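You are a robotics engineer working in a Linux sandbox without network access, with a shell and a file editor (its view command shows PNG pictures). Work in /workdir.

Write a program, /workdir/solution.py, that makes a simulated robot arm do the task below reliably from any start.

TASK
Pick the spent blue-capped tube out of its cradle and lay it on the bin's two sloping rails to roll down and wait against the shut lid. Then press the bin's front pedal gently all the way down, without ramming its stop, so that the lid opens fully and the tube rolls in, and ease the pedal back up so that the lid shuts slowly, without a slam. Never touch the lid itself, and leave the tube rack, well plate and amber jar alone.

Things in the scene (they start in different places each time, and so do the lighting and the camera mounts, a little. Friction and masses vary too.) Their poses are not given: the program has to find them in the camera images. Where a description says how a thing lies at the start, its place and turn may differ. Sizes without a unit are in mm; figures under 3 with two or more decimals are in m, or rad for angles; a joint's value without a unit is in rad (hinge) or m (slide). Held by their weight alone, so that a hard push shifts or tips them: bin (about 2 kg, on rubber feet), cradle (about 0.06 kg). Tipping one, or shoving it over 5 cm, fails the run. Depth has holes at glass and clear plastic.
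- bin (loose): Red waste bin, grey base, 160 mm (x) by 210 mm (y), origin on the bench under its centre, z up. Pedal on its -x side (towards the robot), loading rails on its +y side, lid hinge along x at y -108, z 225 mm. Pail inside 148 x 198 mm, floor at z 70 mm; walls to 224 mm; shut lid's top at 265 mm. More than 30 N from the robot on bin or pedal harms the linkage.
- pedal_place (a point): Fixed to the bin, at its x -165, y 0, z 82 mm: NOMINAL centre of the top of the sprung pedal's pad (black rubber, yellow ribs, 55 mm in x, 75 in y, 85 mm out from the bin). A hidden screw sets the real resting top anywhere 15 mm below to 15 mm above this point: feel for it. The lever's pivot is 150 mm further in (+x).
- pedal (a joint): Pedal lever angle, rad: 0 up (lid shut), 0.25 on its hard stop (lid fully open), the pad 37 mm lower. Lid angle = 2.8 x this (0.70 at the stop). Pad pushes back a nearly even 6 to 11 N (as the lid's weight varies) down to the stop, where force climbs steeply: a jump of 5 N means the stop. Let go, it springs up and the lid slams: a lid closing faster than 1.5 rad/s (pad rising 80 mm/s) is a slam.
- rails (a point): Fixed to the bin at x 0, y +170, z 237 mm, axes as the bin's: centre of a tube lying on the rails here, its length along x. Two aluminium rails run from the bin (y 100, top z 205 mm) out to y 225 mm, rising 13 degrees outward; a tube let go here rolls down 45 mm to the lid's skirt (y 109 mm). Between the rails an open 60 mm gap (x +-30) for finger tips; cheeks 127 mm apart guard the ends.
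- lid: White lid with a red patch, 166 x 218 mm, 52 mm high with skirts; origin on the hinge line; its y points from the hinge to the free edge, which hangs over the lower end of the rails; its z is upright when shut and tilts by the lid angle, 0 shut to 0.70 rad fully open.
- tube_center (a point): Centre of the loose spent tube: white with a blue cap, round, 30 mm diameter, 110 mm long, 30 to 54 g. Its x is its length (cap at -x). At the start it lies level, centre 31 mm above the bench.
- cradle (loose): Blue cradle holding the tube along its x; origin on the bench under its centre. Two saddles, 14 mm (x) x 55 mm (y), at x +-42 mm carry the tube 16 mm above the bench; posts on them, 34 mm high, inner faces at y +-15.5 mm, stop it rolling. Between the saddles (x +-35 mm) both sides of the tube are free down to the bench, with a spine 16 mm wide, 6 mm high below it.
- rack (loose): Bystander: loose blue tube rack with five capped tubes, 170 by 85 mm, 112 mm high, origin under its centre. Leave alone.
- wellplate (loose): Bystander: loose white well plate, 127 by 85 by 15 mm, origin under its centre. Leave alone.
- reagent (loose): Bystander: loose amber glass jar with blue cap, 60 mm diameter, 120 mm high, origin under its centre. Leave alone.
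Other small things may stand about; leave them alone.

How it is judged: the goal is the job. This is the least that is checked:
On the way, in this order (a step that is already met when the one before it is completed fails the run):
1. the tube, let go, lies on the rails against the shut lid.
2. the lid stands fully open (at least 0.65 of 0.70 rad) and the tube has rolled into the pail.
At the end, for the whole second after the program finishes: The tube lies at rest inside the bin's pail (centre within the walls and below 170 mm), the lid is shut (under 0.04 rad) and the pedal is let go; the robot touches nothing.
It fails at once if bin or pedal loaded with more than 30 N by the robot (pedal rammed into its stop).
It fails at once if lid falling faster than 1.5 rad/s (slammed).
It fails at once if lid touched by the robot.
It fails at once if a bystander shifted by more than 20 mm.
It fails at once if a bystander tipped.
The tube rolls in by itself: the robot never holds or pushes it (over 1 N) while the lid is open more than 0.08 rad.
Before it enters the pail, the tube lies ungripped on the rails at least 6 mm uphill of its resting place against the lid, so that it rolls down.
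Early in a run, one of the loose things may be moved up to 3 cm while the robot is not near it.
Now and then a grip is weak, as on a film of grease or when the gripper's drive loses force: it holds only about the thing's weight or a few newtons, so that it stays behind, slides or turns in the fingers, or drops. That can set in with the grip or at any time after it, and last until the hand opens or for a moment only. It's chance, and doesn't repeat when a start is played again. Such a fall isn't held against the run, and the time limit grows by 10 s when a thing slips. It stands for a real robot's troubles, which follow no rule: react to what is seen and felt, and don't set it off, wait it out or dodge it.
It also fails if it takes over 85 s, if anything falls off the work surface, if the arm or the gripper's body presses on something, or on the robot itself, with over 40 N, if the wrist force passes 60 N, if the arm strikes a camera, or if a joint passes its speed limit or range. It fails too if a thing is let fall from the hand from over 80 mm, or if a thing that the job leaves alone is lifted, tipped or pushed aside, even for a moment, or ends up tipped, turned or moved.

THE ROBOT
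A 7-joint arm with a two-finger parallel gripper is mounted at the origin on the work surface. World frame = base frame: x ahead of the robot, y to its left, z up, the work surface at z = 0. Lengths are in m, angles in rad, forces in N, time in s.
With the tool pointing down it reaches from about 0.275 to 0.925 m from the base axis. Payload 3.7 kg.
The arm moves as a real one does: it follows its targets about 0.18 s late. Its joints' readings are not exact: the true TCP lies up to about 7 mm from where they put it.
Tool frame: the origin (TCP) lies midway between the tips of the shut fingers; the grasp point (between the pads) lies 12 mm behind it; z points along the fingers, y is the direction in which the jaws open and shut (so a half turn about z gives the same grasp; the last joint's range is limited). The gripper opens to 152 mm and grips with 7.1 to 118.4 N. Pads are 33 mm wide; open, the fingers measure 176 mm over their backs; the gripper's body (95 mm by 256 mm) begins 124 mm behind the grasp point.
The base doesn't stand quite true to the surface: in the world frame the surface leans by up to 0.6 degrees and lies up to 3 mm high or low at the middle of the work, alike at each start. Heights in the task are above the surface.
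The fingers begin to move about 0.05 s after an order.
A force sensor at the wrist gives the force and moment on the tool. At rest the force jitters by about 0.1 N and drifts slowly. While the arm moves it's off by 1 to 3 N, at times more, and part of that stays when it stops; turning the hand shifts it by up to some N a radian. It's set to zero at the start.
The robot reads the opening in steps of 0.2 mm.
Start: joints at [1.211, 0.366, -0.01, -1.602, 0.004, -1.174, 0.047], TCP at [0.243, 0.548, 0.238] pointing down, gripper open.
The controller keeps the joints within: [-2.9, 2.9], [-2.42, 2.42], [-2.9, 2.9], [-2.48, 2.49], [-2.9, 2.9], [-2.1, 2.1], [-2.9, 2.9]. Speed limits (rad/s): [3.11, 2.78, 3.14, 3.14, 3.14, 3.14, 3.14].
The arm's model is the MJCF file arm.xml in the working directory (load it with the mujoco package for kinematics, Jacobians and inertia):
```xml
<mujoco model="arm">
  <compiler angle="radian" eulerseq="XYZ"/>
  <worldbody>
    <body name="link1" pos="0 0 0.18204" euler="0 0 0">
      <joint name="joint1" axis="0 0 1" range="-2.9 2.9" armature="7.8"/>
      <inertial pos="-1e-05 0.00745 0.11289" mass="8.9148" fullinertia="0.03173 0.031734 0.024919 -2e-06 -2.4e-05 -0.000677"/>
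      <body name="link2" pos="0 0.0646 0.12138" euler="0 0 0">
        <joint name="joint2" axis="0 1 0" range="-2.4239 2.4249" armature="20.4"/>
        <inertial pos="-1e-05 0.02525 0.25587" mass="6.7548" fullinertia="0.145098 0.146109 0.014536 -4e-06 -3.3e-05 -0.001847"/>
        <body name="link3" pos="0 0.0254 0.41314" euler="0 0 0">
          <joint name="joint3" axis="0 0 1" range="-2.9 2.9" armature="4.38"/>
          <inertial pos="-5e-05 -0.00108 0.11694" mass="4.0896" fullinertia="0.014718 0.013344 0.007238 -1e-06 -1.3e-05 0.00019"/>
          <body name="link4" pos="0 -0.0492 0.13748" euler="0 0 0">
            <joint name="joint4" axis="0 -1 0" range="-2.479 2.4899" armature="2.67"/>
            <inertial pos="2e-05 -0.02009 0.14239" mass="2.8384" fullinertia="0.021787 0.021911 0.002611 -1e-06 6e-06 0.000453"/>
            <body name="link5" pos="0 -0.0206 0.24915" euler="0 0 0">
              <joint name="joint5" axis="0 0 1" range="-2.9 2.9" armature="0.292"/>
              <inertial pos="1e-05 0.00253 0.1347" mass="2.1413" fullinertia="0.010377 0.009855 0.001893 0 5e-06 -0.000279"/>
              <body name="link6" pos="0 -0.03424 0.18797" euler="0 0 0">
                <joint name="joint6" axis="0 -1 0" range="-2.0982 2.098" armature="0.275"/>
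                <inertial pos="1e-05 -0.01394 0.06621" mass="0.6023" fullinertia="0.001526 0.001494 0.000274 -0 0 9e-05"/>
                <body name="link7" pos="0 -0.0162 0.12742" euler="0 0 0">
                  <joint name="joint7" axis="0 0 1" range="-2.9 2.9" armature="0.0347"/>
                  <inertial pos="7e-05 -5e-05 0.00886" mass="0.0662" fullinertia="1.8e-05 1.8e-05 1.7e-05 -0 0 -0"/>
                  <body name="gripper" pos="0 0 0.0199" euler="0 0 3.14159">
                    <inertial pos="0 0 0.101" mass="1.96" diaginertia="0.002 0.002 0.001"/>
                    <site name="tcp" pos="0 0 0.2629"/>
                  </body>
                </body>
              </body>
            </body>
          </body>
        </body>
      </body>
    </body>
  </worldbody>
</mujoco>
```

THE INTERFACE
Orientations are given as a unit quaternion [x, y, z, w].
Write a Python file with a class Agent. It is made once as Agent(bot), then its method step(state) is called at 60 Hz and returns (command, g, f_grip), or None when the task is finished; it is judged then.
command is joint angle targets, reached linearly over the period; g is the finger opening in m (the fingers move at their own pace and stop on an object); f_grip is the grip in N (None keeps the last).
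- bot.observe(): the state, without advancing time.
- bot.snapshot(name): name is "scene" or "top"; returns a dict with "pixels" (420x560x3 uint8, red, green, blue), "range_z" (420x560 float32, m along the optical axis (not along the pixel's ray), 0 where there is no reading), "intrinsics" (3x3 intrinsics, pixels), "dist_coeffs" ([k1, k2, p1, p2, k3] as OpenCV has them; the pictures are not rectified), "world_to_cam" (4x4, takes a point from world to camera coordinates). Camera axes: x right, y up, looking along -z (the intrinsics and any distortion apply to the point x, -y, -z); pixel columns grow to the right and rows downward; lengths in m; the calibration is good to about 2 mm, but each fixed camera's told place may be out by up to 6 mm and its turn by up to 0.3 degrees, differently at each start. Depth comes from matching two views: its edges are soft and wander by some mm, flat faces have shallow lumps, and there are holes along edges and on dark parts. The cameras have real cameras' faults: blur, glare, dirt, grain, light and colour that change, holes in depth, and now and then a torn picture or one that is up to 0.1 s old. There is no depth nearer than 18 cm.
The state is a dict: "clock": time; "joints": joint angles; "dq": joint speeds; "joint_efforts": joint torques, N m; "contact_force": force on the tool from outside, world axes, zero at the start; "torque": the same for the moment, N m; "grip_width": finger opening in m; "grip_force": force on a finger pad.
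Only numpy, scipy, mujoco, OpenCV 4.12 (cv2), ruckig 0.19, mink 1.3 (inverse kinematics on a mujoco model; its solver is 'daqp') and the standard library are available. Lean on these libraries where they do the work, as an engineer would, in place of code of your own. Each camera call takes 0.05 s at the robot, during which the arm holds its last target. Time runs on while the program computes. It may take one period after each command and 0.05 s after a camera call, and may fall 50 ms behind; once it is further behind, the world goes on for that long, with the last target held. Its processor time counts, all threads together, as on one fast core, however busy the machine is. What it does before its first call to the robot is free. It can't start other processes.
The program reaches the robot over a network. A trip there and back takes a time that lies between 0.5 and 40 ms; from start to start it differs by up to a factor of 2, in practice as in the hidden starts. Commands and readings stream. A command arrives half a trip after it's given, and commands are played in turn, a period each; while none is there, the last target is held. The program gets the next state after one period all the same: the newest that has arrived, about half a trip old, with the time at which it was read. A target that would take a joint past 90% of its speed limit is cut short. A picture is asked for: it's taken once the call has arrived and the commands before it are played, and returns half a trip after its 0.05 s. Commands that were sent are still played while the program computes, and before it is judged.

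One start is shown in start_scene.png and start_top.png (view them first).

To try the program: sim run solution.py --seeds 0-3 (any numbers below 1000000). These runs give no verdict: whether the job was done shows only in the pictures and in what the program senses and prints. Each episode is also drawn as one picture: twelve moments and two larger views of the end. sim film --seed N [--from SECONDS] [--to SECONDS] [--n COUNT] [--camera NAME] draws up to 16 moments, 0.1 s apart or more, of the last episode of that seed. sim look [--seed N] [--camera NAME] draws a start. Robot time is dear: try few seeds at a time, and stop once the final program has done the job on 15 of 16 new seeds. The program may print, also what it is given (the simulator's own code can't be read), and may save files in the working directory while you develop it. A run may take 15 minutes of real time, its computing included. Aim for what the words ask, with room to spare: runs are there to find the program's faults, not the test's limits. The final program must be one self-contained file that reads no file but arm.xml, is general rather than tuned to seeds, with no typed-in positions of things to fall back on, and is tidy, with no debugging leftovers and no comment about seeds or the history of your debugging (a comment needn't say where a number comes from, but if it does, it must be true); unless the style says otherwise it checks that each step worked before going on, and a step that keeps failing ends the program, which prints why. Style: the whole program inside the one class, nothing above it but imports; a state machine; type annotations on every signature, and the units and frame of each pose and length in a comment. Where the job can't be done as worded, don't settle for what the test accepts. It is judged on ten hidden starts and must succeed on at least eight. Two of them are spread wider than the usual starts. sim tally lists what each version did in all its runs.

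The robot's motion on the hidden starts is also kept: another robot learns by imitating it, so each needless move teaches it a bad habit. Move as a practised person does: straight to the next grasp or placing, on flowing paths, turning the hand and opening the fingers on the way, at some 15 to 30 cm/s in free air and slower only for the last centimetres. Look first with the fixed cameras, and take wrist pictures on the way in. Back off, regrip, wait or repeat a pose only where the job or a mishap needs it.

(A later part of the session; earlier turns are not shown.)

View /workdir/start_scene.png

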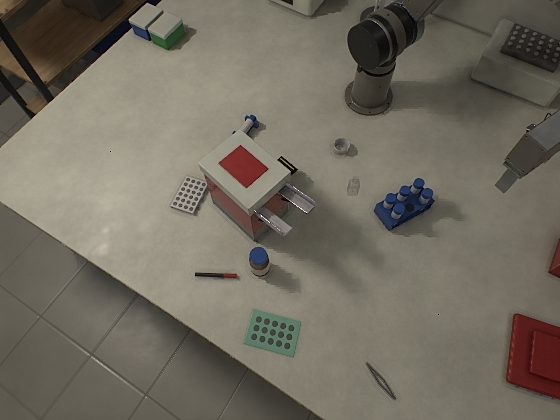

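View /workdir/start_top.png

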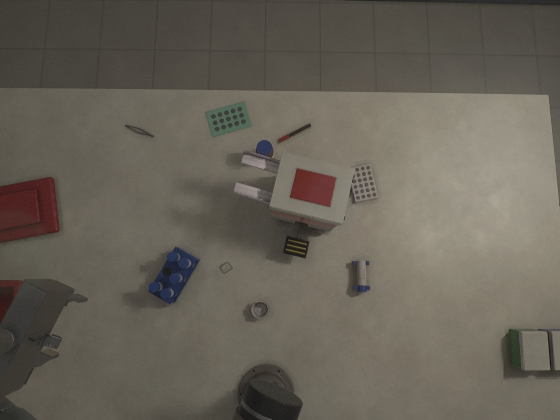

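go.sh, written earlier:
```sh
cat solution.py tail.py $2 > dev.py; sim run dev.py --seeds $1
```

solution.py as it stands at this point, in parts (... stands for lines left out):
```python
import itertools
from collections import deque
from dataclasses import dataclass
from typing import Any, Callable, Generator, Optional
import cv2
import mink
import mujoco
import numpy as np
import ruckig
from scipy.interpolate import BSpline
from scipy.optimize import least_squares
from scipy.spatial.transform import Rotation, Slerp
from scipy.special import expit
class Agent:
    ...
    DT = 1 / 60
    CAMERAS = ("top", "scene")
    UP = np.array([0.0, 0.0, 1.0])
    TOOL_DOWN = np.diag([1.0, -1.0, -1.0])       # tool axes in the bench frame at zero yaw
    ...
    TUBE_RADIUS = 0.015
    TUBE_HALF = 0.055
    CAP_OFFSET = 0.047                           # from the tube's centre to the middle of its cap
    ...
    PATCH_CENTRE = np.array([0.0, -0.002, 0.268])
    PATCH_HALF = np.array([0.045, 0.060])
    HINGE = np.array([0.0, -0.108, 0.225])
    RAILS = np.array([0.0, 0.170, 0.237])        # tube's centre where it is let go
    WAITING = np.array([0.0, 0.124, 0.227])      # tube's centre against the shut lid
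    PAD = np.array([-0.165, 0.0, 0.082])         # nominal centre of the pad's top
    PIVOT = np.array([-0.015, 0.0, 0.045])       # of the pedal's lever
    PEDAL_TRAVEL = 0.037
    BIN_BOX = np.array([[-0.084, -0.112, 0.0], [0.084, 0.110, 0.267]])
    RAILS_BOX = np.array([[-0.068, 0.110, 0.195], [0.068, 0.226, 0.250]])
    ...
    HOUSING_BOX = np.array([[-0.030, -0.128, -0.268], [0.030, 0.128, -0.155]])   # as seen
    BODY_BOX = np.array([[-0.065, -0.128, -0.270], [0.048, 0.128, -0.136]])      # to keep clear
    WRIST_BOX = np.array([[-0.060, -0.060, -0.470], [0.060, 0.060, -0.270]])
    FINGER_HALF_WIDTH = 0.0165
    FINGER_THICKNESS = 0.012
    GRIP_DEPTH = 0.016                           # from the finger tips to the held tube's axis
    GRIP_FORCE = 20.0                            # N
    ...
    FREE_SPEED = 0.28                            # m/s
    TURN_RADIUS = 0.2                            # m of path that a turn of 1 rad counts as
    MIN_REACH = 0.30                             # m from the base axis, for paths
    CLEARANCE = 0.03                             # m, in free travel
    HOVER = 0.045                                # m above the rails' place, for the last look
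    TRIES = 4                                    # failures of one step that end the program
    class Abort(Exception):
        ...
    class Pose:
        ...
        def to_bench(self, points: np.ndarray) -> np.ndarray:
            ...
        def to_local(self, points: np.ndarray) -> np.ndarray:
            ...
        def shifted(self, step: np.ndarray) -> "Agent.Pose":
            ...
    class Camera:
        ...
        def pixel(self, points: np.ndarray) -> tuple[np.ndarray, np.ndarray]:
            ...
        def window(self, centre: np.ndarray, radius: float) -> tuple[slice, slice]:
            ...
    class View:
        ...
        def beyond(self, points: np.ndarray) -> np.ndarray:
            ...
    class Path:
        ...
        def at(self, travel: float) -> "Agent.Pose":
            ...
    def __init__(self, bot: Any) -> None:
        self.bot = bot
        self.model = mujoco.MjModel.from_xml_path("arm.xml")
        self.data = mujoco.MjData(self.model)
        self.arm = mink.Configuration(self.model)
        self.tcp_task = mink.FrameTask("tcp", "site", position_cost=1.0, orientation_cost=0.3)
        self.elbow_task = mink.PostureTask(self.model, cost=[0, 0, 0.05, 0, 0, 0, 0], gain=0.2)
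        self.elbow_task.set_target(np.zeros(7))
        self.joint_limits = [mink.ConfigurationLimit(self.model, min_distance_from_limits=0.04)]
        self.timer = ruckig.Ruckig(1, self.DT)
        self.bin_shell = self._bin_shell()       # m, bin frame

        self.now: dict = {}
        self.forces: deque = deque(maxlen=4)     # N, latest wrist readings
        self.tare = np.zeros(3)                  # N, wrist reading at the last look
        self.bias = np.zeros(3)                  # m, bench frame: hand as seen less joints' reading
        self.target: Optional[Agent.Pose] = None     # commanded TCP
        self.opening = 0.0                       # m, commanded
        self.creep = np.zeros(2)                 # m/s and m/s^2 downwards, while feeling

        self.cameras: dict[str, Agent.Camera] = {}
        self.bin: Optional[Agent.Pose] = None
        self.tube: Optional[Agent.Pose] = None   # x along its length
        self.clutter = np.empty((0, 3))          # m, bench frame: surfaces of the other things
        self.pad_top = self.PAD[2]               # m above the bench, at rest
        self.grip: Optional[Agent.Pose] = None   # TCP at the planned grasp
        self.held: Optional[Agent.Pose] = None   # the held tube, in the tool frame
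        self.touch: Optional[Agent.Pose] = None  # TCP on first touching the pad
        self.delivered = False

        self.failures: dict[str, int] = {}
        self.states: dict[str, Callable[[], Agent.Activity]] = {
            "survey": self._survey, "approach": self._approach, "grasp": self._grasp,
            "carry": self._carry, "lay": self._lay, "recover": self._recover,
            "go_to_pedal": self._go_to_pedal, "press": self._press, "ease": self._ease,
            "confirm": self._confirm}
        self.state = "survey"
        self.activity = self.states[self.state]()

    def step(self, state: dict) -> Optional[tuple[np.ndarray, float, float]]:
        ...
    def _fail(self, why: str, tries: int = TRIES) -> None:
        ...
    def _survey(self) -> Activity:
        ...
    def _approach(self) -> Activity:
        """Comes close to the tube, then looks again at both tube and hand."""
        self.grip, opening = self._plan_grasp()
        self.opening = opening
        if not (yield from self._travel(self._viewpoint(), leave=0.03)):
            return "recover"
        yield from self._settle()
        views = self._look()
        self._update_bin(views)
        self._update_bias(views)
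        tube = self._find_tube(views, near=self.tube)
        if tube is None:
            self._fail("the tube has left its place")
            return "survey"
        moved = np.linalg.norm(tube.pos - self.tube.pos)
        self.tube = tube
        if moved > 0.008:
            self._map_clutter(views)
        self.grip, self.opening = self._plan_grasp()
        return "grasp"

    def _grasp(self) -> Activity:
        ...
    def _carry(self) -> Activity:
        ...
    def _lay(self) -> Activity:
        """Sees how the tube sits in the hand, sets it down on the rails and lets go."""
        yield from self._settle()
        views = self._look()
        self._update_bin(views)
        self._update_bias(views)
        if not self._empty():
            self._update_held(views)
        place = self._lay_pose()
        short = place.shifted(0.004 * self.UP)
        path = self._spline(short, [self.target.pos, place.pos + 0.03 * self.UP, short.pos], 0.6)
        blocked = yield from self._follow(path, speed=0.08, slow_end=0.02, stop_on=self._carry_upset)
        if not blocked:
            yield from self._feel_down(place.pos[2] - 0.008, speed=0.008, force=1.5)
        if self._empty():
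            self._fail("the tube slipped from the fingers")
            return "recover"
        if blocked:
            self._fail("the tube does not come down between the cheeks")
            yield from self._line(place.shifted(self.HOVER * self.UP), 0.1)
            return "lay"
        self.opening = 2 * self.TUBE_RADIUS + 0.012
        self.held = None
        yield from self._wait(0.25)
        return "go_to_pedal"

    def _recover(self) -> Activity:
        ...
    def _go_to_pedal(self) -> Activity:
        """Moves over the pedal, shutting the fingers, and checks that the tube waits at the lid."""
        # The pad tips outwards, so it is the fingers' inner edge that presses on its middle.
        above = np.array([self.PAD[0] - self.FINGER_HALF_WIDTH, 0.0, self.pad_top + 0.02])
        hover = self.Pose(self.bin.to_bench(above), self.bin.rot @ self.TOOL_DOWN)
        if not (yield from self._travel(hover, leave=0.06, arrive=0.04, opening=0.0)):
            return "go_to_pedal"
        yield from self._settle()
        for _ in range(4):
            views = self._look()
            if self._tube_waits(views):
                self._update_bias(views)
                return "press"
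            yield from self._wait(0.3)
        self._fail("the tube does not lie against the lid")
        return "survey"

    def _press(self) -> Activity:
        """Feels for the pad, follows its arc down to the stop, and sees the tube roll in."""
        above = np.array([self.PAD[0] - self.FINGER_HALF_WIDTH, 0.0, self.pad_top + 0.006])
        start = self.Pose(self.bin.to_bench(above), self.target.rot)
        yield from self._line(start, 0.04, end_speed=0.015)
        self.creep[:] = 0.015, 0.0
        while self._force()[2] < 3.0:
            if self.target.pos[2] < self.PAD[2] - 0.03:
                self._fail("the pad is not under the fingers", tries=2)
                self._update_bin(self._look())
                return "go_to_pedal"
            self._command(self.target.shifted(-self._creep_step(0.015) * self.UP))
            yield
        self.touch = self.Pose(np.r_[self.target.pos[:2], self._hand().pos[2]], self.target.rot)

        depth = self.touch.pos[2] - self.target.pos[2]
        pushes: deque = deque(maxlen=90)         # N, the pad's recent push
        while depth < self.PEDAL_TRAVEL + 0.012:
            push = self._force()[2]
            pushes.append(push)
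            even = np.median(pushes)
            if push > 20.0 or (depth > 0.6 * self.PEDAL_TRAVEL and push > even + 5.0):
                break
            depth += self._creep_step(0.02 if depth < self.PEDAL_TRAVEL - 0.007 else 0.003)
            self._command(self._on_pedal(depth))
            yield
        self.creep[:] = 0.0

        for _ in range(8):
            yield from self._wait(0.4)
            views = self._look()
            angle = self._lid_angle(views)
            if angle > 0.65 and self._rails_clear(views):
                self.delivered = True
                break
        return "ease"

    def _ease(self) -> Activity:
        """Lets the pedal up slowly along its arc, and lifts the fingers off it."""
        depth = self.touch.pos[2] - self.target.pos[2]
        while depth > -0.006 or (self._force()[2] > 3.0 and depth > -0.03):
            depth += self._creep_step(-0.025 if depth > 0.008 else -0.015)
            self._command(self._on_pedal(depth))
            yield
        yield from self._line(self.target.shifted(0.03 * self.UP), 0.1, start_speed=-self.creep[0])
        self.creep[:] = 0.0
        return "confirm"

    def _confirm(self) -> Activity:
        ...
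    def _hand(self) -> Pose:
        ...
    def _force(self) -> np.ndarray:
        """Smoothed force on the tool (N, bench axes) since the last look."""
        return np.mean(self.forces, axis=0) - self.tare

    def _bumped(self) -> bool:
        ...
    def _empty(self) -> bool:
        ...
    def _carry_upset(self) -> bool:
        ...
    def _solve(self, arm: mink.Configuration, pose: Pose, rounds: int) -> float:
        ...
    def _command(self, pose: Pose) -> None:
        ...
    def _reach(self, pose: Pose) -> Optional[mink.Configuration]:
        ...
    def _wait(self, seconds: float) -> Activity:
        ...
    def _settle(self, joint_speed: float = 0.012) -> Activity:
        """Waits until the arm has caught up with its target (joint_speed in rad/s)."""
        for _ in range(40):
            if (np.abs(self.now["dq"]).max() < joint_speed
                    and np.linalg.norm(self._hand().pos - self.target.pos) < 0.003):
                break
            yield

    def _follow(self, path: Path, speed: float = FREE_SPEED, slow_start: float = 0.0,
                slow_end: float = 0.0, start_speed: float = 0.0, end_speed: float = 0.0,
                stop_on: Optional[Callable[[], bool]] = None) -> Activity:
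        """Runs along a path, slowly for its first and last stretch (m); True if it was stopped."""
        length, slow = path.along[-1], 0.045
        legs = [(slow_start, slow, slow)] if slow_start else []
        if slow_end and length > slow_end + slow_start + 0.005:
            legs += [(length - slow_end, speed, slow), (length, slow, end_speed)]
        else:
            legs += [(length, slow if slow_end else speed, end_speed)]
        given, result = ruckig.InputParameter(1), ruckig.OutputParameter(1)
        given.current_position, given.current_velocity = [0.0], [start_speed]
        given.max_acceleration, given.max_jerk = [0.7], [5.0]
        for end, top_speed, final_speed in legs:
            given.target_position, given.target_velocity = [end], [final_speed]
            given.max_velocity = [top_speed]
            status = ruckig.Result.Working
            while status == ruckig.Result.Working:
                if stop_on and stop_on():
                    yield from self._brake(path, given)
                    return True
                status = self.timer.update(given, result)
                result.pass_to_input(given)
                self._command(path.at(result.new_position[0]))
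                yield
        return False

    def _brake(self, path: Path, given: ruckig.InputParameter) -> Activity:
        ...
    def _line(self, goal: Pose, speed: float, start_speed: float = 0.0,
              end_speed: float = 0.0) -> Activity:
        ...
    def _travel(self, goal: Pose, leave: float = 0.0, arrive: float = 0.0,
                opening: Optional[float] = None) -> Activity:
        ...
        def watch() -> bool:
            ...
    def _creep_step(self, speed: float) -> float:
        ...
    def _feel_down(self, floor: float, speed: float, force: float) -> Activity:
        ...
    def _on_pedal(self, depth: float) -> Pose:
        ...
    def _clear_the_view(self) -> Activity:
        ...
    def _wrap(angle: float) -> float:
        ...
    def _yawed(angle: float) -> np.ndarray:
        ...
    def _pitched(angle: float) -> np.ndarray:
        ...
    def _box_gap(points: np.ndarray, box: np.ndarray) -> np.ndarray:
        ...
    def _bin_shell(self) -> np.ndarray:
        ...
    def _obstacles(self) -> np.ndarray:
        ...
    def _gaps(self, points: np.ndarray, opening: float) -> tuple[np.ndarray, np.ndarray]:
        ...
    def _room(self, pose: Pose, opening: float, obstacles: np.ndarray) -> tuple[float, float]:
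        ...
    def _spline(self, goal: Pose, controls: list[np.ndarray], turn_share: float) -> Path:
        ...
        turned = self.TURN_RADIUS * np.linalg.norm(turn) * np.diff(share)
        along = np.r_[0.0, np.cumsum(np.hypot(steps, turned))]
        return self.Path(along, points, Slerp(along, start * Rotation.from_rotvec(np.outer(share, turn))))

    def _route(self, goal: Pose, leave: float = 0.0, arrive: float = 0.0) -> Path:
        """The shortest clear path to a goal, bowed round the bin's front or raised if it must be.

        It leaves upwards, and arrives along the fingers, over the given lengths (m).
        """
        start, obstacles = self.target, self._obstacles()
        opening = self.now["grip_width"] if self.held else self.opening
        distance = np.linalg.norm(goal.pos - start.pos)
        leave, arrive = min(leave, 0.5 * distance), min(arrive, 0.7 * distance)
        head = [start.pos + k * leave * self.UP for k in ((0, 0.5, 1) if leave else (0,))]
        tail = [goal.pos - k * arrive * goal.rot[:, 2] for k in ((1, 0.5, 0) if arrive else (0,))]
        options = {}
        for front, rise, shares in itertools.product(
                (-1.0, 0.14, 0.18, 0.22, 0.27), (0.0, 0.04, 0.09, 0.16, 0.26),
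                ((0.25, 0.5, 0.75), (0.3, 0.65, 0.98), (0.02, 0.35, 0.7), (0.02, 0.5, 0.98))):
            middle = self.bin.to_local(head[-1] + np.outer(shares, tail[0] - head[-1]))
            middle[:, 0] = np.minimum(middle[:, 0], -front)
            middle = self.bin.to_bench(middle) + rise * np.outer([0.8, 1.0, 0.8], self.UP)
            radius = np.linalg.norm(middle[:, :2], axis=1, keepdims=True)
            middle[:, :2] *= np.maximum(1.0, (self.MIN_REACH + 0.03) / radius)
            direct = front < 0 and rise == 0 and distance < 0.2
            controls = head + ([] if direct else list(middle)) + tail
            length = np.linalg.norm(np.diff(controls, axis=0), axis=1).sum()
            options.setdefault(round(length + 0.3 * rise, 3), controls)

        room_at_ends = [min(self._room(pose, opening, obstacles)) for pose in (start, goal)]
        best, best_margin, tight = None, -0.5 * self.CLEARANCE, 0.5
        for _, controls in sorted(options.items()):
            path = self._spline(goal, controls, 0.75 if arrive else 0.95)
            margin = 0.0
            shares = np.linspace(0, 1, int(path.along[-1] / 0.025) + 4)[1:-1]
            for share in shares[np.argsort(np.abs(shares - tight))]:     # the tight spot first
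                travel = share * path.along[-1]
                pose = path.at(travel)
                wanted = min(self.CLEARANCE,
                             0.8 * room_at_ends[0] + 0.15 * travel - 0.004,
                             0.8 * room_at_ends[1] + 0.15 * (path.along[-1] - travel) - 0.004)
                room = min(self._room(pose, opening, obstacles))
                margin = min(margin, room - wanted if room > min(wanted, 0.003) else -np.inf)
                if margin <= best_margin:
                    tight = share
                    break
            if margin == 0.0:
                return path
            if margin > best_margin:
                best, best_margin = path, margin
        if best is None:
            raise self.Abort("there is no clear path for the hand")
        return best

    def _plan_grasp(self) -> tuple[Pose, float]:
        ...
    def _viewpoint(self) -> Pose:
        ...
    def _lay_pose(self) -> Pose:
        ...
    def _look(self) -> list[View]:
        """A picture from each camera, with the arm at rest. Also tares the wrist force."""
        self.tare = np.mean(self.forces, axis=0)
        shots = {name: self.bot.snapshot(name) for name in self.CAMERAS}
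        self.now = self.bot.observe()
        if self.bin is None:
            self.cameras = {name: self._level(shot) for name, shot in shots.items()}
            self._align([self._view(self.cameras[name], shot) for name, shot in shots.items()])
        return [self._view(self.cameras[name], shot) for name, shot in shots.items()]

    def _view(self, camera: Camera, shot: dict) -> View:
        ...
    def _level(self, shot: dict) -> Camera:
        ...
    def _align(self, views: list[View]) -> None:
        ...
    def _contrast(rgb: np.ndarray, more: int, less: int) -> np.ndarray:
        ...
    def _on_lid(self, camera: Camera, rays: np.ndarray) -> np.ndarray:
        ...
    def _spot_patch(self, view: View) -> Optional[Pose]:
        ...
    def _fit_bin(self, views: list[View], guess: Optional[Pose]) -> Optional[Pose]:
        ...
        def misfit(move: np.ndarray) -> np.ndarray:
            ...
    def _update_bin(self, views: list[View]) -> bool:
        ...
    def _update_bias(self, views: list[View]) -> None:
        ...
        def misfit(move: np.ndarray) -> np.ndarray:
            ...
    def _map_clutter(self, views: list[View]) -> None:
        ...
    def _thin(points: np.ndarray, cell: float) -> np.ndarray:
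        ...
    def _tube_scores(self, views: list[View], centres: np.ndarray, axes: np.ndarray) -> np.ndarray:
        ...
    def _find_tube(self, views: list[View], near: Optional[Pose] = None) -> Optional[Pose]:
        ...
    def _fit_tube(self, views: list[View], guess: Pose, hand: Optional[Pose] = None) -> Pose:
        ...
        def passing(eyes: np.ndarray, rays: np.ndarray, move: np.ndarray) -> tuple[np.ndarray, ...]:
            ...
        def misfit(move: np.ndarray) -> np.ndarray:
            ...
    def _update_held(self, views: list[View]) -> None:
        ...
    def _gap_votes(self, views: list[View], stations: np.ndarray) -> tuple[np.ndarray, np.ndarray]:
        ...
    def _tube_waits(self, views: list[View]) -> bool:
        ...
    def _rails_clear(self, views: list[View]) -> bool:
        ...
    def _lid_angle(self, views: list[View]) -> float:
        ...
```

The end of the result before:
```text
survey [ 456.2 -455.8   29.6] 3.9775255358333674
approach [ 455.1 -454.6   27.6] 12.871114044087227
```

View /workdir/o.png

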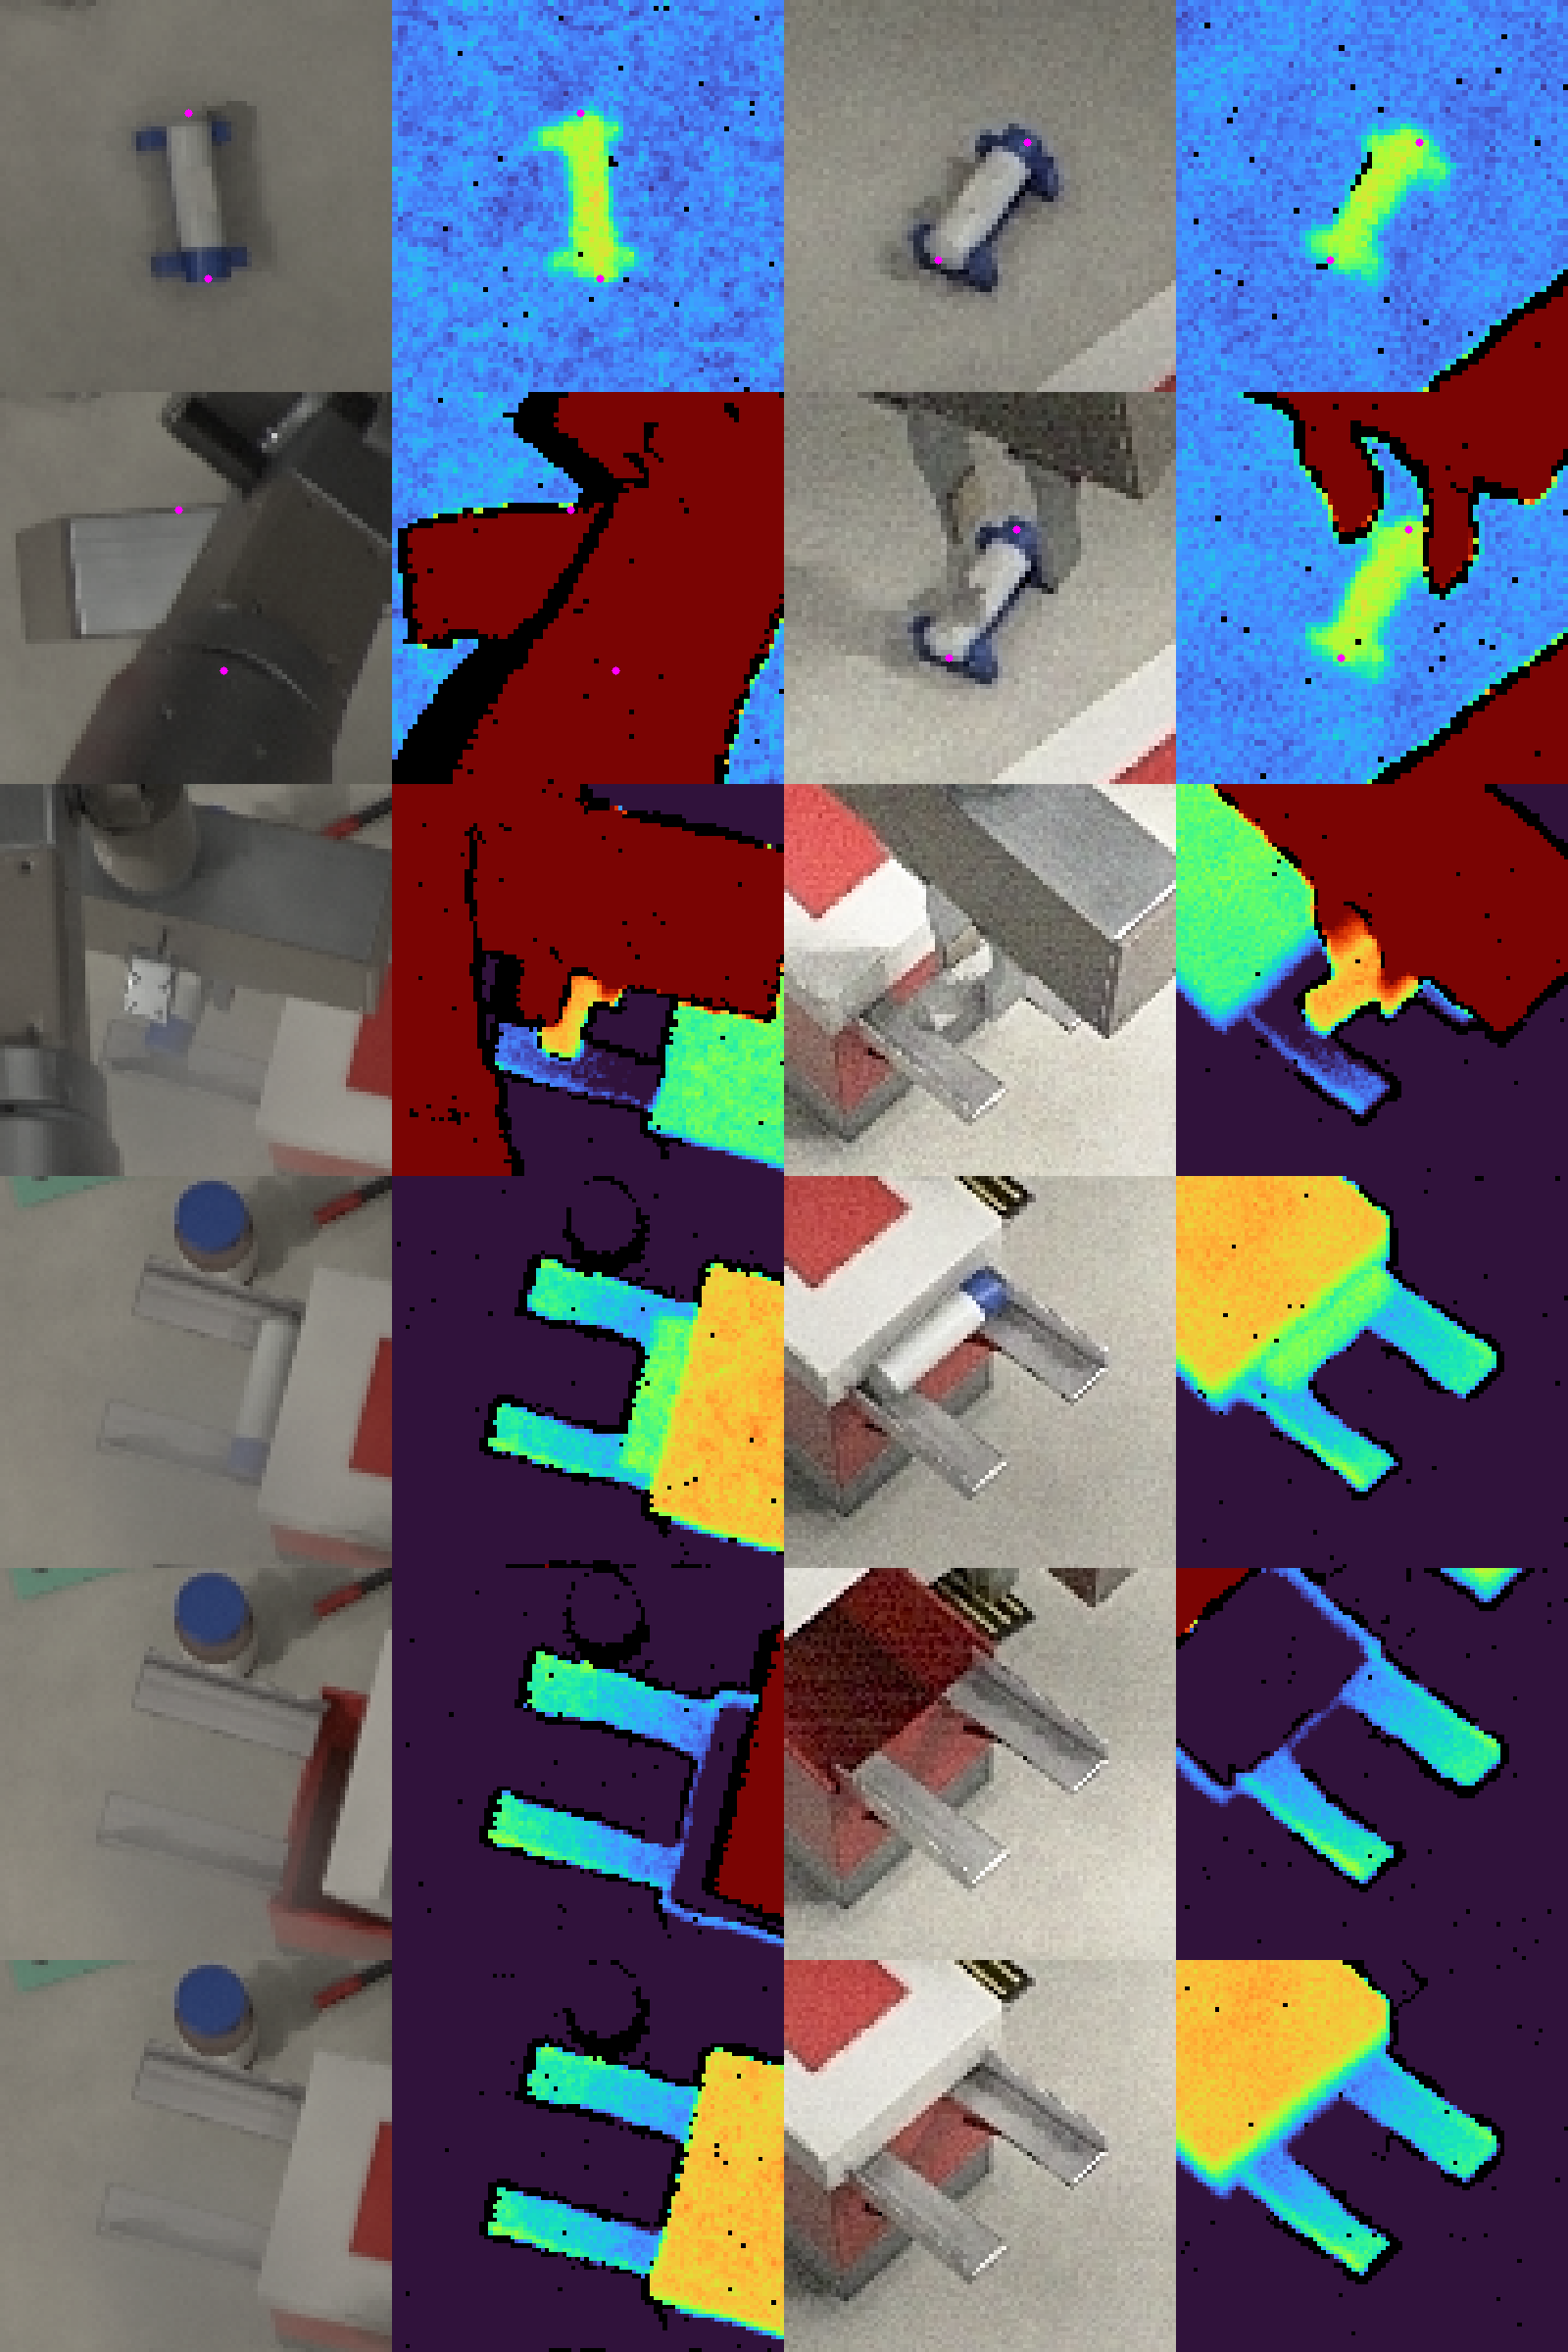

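```bash
cd /workdir; cat > ed.py <<'E'
s=open('solution.py').read()
def rep(a,b):
    global s
    assert s.count(a)==1,(s.count(a),a)
    s=s.replace(a,b)
def save(): open('solution.py','w').write(s)
E
python - <<'E'
from ed import *
rep('''        """A picture from each camera, with the arm at rest. Also tares the wrist force."""
        self.tare = np.mean(self.forces, axis=0)
''','''        """A picture from each camera, with the arm at rest."""
''')
rep("# N, wrist reading at the last look","# N, wrist reading at the last rest in free air")
rep("bench axes) since the last look","bench axes) since the last tare")
rep('''    def _follow(self''','''    def _pause(self) -> Activity:
        """Comes to rest in free air, tares the wrist force, and returns both cameras' views."""
        yield from self._settle()
        self.tare = np.mean(self.forces, axis=0)
        return self._look()

    def _follow(self''')
rep('''        yield from self._settle()
        views = self._look()
        self._update_bin(views)
        self._update_bias(views)
        tube =''','''        views = yield from self._pause()
        self._update_bin(views)
        self._update_bias(views)
        tube =''')
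rep('''        yield from self._settle()
        views = self._look()
        self._update_bin(views)
        self._update_bias(views)
        if not''','''        views = yield from self._pause()
        self._update_bin(views)
        self._update_bias(views)
        if not''')
rep('''        yield from self._settle()
        for _ in range(4):
            views = self._look()
''','''        for _ in range(4):
            views = yield from self._pause()
''')
rep('''        yield from self._settle()
        views = self._look()
        if self._tube_waits''','''        views = yield from self._pause()
        if self._tube_waits''')
rep('''        moved = np.linalg.norm(tube.pos - self.tube.pos)
        self.tube = tube
        if moved > 0.008:
            self._map_clutter(views)
        self.grip, self.opening = self._plan_grasp()
''','''        # The earlier view, with nothing in the way, is the better one if the tube has not moved.
        if (np.linalg.norm((tube.pos - self.tube.pos)[:2]) > 0.006
                or abs(tube.rot[:, 0] @ self.tube.rot[:, 0]) < 0.96):
            self.tube = tube
            self._map_clutter(views)
        self.grip, self.opening = self._plan_grasp()
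''')
rep("push > even + 5.0","push > even + 4.0")
rep("self.PEDAL_TRAVEL - 0.007 else 0.003)","self.PEDAL_TRAVEL - 0.0055 else 0.003)")
rep('''        while depth > -0.006 or (self._force()[2] > 3.0 and depth > -0.03):
            depth += self._creep_step(-0.025 if depth > 0.008 else -0.015)
''','''        while depth > -0.03 and (self._hand().pos[2] < self.touch.pos[2] + 0.004
                                 or self._force()[2] > 2.5):
            depth += self._creep_step(-0.02)
''')
rep("self.target.shifted(0.03 * self.UP), 0.1, start","self.target.shifted(0.02 * self.UP), 0.1, start")
rep('''        leave, arrive = min(leave, 0.5 * distance), min(arrive, 0.7 * distance)
''','''        room_at_ends = [min(self._room(pose, opening, obstacles)) for pose in (start, goal)]
        leave = min(leave, 0.5 * distance) if self.held or room_at_ends[0] < 0.04 else 0.0
        arrive = min(arrive, 0.7 * distance)
''')
rep('''        room_at_ends = [min(self._room(pose, opening, obstacles)) for pose in (start, goal)]
        best, best_m''','''        best, best_m''')
rep('''            options.setdefault(round(length + 0.3 * rise, 3), controls)''','''            # A tube that fell on the lid would be hard to get back, so it is carried in front.
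            cost = length + (1.0 if self.held else 0.3) * rise + (0.3 if self.held and front < 0 else 0.0)
            options.setdefault(round(cost, 3), controls)''')
rep("It leaves upwards, and arrives along the fingers, over the given lengths (m).","It leaves a tight place upwards, and arrives along the fingers, over the given lengths (m).")
save()
E
sh go.sh 1-10
```

```text
seed 1: ran (26.38 s, 0.29 s of it while the program computed)
  peaks (forces smoothed over 0.04 s; joint_speed as a share of its limit): {'wrist_N': 17.1, 'joint_speed': 0.23}
  printed:
    survey tube (array([ 456.7, -441.4,   31.1]), array([1.4, 0. ]))
    BIN MOVED [ 23. -10.   0.]
    approach bias [0.2 5.3 1.2]
    approach tube (array([ 454.8, -442.8,   31. ]), array([1.7, 0. ]))
    lay bias [-0.8  7.8  1. ]
    held [  0.   0. -16.] [ -1.9   0.  -16.3] pitch 0.00 w 29.7
    touchdown dz 0.5 [-0.   0.1  2. ]
    go_to_pedal bias [1.9 6.4 0.1]
    lid 0.703 clear True
    lid -0.002 clear True
    Done: the tube has rolled into the bin and the lid is shut.
    approach 0.0 | grasp 4.8 | carry 6.8 | lay 10.7 | go_to_pedal 13.2 | press 15.7 | ease 21.2 | confirm 24.7 | done 25.0
    press: top seen 76.8 felt 72.4 depth 39.3 Fmax 17.7
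    logs/71_5.pkl
seed 2: ran (25.9 s, 0.42 s of it while the program computed)
  peaks (forces smoothed over 0.04 s; joint_speed as a share of its limit): {'wrist_N': 18.32, 'joint_speed': 0.23}
  printed:
    survey tube (array([ 566.9, -350.3,   30.7]), array([7.6, 0. ]))
    BIN MOVED [14.8 10.2  0. ]
    approach bias [5.5 2.3 1.7]
    approach tube (array([ 565.6, -350.6,   29.1]), array([9.8, 0. ]))
    lay bias [4.6 3.  1.1]
    held [  0.   0. -16.] [ -0.7   0.  -17. ] pitch 0.00 w 29.7
    touchdown dz 0.6 [-0.1  0.1  1.6]
    go_to_pedal bias [5.4 3.9 0.2]
    lid 0.708 clear True
    lid 0.003 clear True
    Done: the tube has rolled into the bin and the lid is shut.
    approach 0.0 | grasp 4.9 | carry 6.8 | lay 10.5 | go_to_pedal 12.9 | press 15.4 | ease 20.7 | confirm 24.2 | done 24.4
    press: top seen 85.3 felt 81.1 depth 38.9 Fmax 17.8
    logs/66_-6.pkl
seed 3: ran (25.46 s, 0.37 s of it while the program computed)
  peaks (forces smoothed over 0.04 s; joint_speed as a share of its limit): {'wrist_N': 16.57, 'joint_speed': 0.28}
  printed:
    survey tube (array([ 358. , -342.6,   29.8]), array([33.8,  0. ]))
    BIN MOVED [20.9 -8.2  0. ]
    approach bias [ 4.4 -3.2  0.3]
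    approach tube (array([ 356.7, -343. ,   30.4]), array([33.4,  0. ]))
    lay bias [ 3.3 -4.1  0.8]
    held [  0.   0. -16.] [  1.    0.  -16.5] pitch 0.00 w 29.7
    touchdown dz -0.5 [-0.2  0.3  2.3]
    go_to_pedal bias [ 5.2 -2.2 -0.3]
    lid 0.700 clear True
    lid -0.001 clear True
    Done: the tube has rolled into the bin and the lid is shut.
    approach 0.0 | grasp 4.4 | carry 6.3 | lay 9.9 | go_to_pedal 12.5 | press 15.0 | ease 20.3 | confirm 23.7 | done 24.0
    press: top seen 69.5 felt 65.6 depth 38.8 Fmax 16.8
    logs/68_-2.pkl
seed 4: ran (24.87 s, 0.27 s of it while the program computed)
  peaks (forces smoothed over 0.04 s; joint_speed as a share of its limit): {'wrist_N': 20.2, 'joint_speed': 0.33}
  printed:
    survey tube (array([ 482.9, -251.2,   31.5]), array([39.9,  0. ]))
    BIN MOVED [17.9 -8.6  0. ]
    approach bias [ 1.8  0.5 -0.5]
    approach tube (array([ 480.3, -251.4,   30.9]), array([45.5,  0. ]))
    lay bias [-1.7  0.4 -1.6]
    held [  0.   0. -16.] [  0.7   0.  -14.2] pitch 0.00 w 29.7
    touchdown dz 2.6 [0.  0.6 2. ]
    go_to_pedal bias [ 0.7  1.  -1.7]
    lid 0.703 clear True
    lid -0.008 clear True
    Done: the tube has rolled into the bin and the lid is shut.
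    approach 0.0 | grasp 4.2 | carry 6.0 | lay 9.7 | go_to_pedal 11.8 | press 14.2 | ease 19.7 | confirm 23.1 | done 23.4
    press: top seen 86.9 felt 79.8 depth 38.8 Fmax 20.3
    logs/61_6.pkl
seed 5: ran (26.56 s, 0.31 s of it while the program computed)
  peaks (forces smoothed over 0.04 s; joint_speed as a share of its limit): {'wrist_N': 16.75, 'joint_speed': 0.22}
  printed:
    survey tube (array([ 502.9, -503.3,   30.8]), array([-38.6,   0. ]))
    BIN MOVED [-26.   11.6   0. ]
    approach bias [-0.2 -1.3  1.7]
    approach tube (array([ 502.9, -505.5,   31.1]), array([-36.,   0.]))
    lay bias [ 1.3 -1.8  0.1]
    held [  0.   0. -16.] [ -2.1   0.  -16.7] pitch 0.00 w 30.1
    touchdown dz 0.4 [-0.3 -0.1  2. ]
    go_to_pedal bias [ 3.8 -2.2 -0.6]
    lid 0.703 clear True
    lid 0.000 clear True
    Done: the tube has rolled into the bin and the lid is shut.
    approach 0.0 | grasp 5.4 | carry 7.3 | lay 11.3 | go_to_pedal 13.6 | press 16.2 | ease 21.4 | confirm 24.8 | done 25.1
    press: top seen 68.7 felt 64.3 depth 38.8 Fmax 17.2
    logs/60_-4.pkl
seed 6: ran (25.76 s, 0.3 s of it while the program computed)
  peaks (forces smoothed over 0.04 s; joint_speed as a share of its limit): {'wrist_N': 17.07, 'joint_speed': 0.27}
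  printed:
    survey tube (array([ 427.3, -387.6,   31.3]), array([26.2,  0. ]))
    BIN MOVED [23.5 -2.5  0. ]
    approach bias [ 6.  -2.9  1. ]
    approach tube (array([ 426.2, -387.1,   30. ]), array([-154.8,    0. ]))
    lay bias [ 3.  -0.8 -0. ]
    held [  0.   0. -16.] [  0.4   0.  -17.5] pitch 0.00 w 29.7
    touchdown dz 0.8 [0.1 0.1 2.5]
    go_to_pedal bias [ 4.8 -1.7 -0.7]
    lid 0.704 clear True
    lid 0.000 clear True
    Done: the tube has rolled into the bin and the lid is shut.
    approach 0.0 | grasp 4.7 | carry 6.5 | lay 10.1 | go_to_pedal 12.5 | press 14.9 | ease 20.6 | confirm 24.0 | done 24.3
    press: top seen 98.1 felt 91.9 depth 39.4 Fmax 17.3
    logs/64_-4.pkl
seed 7: ran (29.12 s, 0.28 s of it while the program computed)
  peaks (forces smoothed over 0.04 s; joint_speed as a share of its limit): {'wrist_N': 16.04, 'joint_speed': 0.26}
  printed:
    survey tube (array([ 478. , -469.4,   30.3]), array([-6.6,  0. ]))
    BIN MOVED [-13.9  -7.5   0. ]
    approach bias [-1.3 -0.3  1.4]
    approach tube (array([ 475. , -469.6,   29.8]), array([-2.8,  5. ]))
    lay bias [-1.2  0.8  0.3]
    held [  0.   0. -16.] [ -0.6   0.  -35.5] pitch 0.45 w 29.7
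    13.0 s, lay: the tube does not come down between the cheeks
    lay bias [ 2.4 -0.8  0.6]
    held [ -0.6   0.  -35.5] [ -6.9   0.  -19.2] pitch 0.12 w 29.7
    touchdown dz 2.5 [-0.6  0.5  2.2]
    go_to_pedal bias [ 1.3  0.2 -0.3]
    lid 0.705 clear True
    lid 0.003 clear True
    Done: the tube has rolled into the bin and the lid is shut.
    approach 0.0 | grasp 5.2 | carry 7.0 | lay 10.7 | go_to_pedal 16.2 | press 18.7 | ease 24.0 | confirm 27.4 | done 27.6
    press: top seen 74.5 felt 71.9 depth 39.2 Fmax 15.9
    logs/58_-10.pkl
seed 8: ran (26.92 s, 0.34 s of it while the program computed)
  peaks (forces smoothed over 0.04 s; joint_speed as a share of its limit): {'wrist_N': 15.68, 'joint_speed': 0.24}
  printed:
    survey tube (array([ 369.9, -424. ,   29.4]), array([-52.7,   0. ]))
    BIN MOVED [15.2  2.8  0. ]
    approach bias [ 5.  -3.   1.2]
    approach tube (array([ 369.5, -425.2,   29.4]), array([-54.,   0.]))
    lay bias [ 6.  -1.5 -0.5]
    held [  0.   0. -16.] [ -1.5   0.  -18.5] pitch 0.00 w 29.9
    touchdown dz -0.9 [-0.2  0.2  1.6]
    go_to_pedal bias [ 8.7 -4.8 -1.1]
    lid 0.702 clear True
    lid -0.004 clear True
    Done: the tube has rolled into the bin and the lid is shut.
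    approach 0.0 | grasp 5.1 | carry 6.9 | lay 11.3 | go_to_pedal 14.0 | press 16.4 | ease 21.9 | confirm 25.2 | done 25.4
    press: top seen 91.5 felt 87.8 depth 39.3 Fmax 15.8
    logs/68_15.pkl
seed 9: stopped at 6.77 s: the force at the wrist passed 60 N (6.77 s, 0.3 s of it while the program computed)
  peaks (forces smoothed over 0.04 s; joint_speed as a share of its limit): {'wrist_N': 62.49, 'joint_speed': 0.31}
  printed:
    survey tube (array([ 455.9, -323.2,   31.8]), array([-37.9,   0. ]))
    tilt [-33.3   6.9] 0.06
    BIN MOVED [18.4  7.8  0. ]
    approach bias [-0.1  4.5  2.1]
    approach tube (array([ 466.1, -334.1,   17.3]), array([139.6,  29.7]))
    tilt [-5.7 -0.1] 0.06
seed 10: ran (27.04 s, 0.23 s of it while the program computed)
  peaks (forces smoothed over 0.04 s; joint_speed as a share of its limit): {'wrist_N': 16.35, 'joint_speed': 0.3}
  printed:
    survey tube (array([ 380.5, -271. ,   30. ]), array([4.7, 0. ]))
    BIN MOVED [  6.7 -19.9   0. ]
    approach bias [ 5.1  1.3 -1.3]
    approach tube (array([ 378.3, -271.7,   30.5]), array([3.2, 0. ]))
    lay bias [2.8 3.1 0.4]
    held [  0.   0. -16.] [  3.1  -0.  -35.4] pitch 0.50 w 29.7
    11.7 s, lay: the tube does not come down between the cheeks
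    lay bias [7.5 2.  0.4]
    held [  3.1  -0.  -35.4] [ -3.2  -0.  -25. ] pitch 0.37 w 29.7
    touchdown dz 12.1 [-1.7 -0.8  5.8]
    go_to_pedal bias [ 5.4  3.7 -0.6]
    lid 0.704 clear True
    lid -0.003 clear True
    Done: the tube has rolled into the bin and the lid is shut.
    approach 0.0 | grasp 4.1 | carry 6.4 | lay 9.3 | go_to_pedal 14.0 | press 16.5 | ease 21.9 | confirm 25.3 | done 25.6
    press: top seen 82.0 felt 77.6 depth 39.1 Fmax 16.6
    logs/60_-17.pkl
seed 1 drawn, picture: /workdir/pics/film_28_1.png
seed 2 drawn, picture: /workdir/pics/film_28_2.png
seed 3 drawn, picture: /workdir/pics/film_28_3.png
seed 4 drawn, picture: /workdir/pics/film_28_4.png
seed 5 drawn, picture: /workdir/pics/film_28_5.png
seed 6 drawn, picture: /workdir/pics/film_28_6.png
seed 7 drawn, picture: /workdir/pics/film_28_7.png
seed 8 drawn, picture: /workdir/pics/film_28_8.png
seed 9 drawn, picture: /workdir/pics/film_28_9.png
seed 10 drawn, picture: /workdir/pics/film_28_10.png
10 run
```

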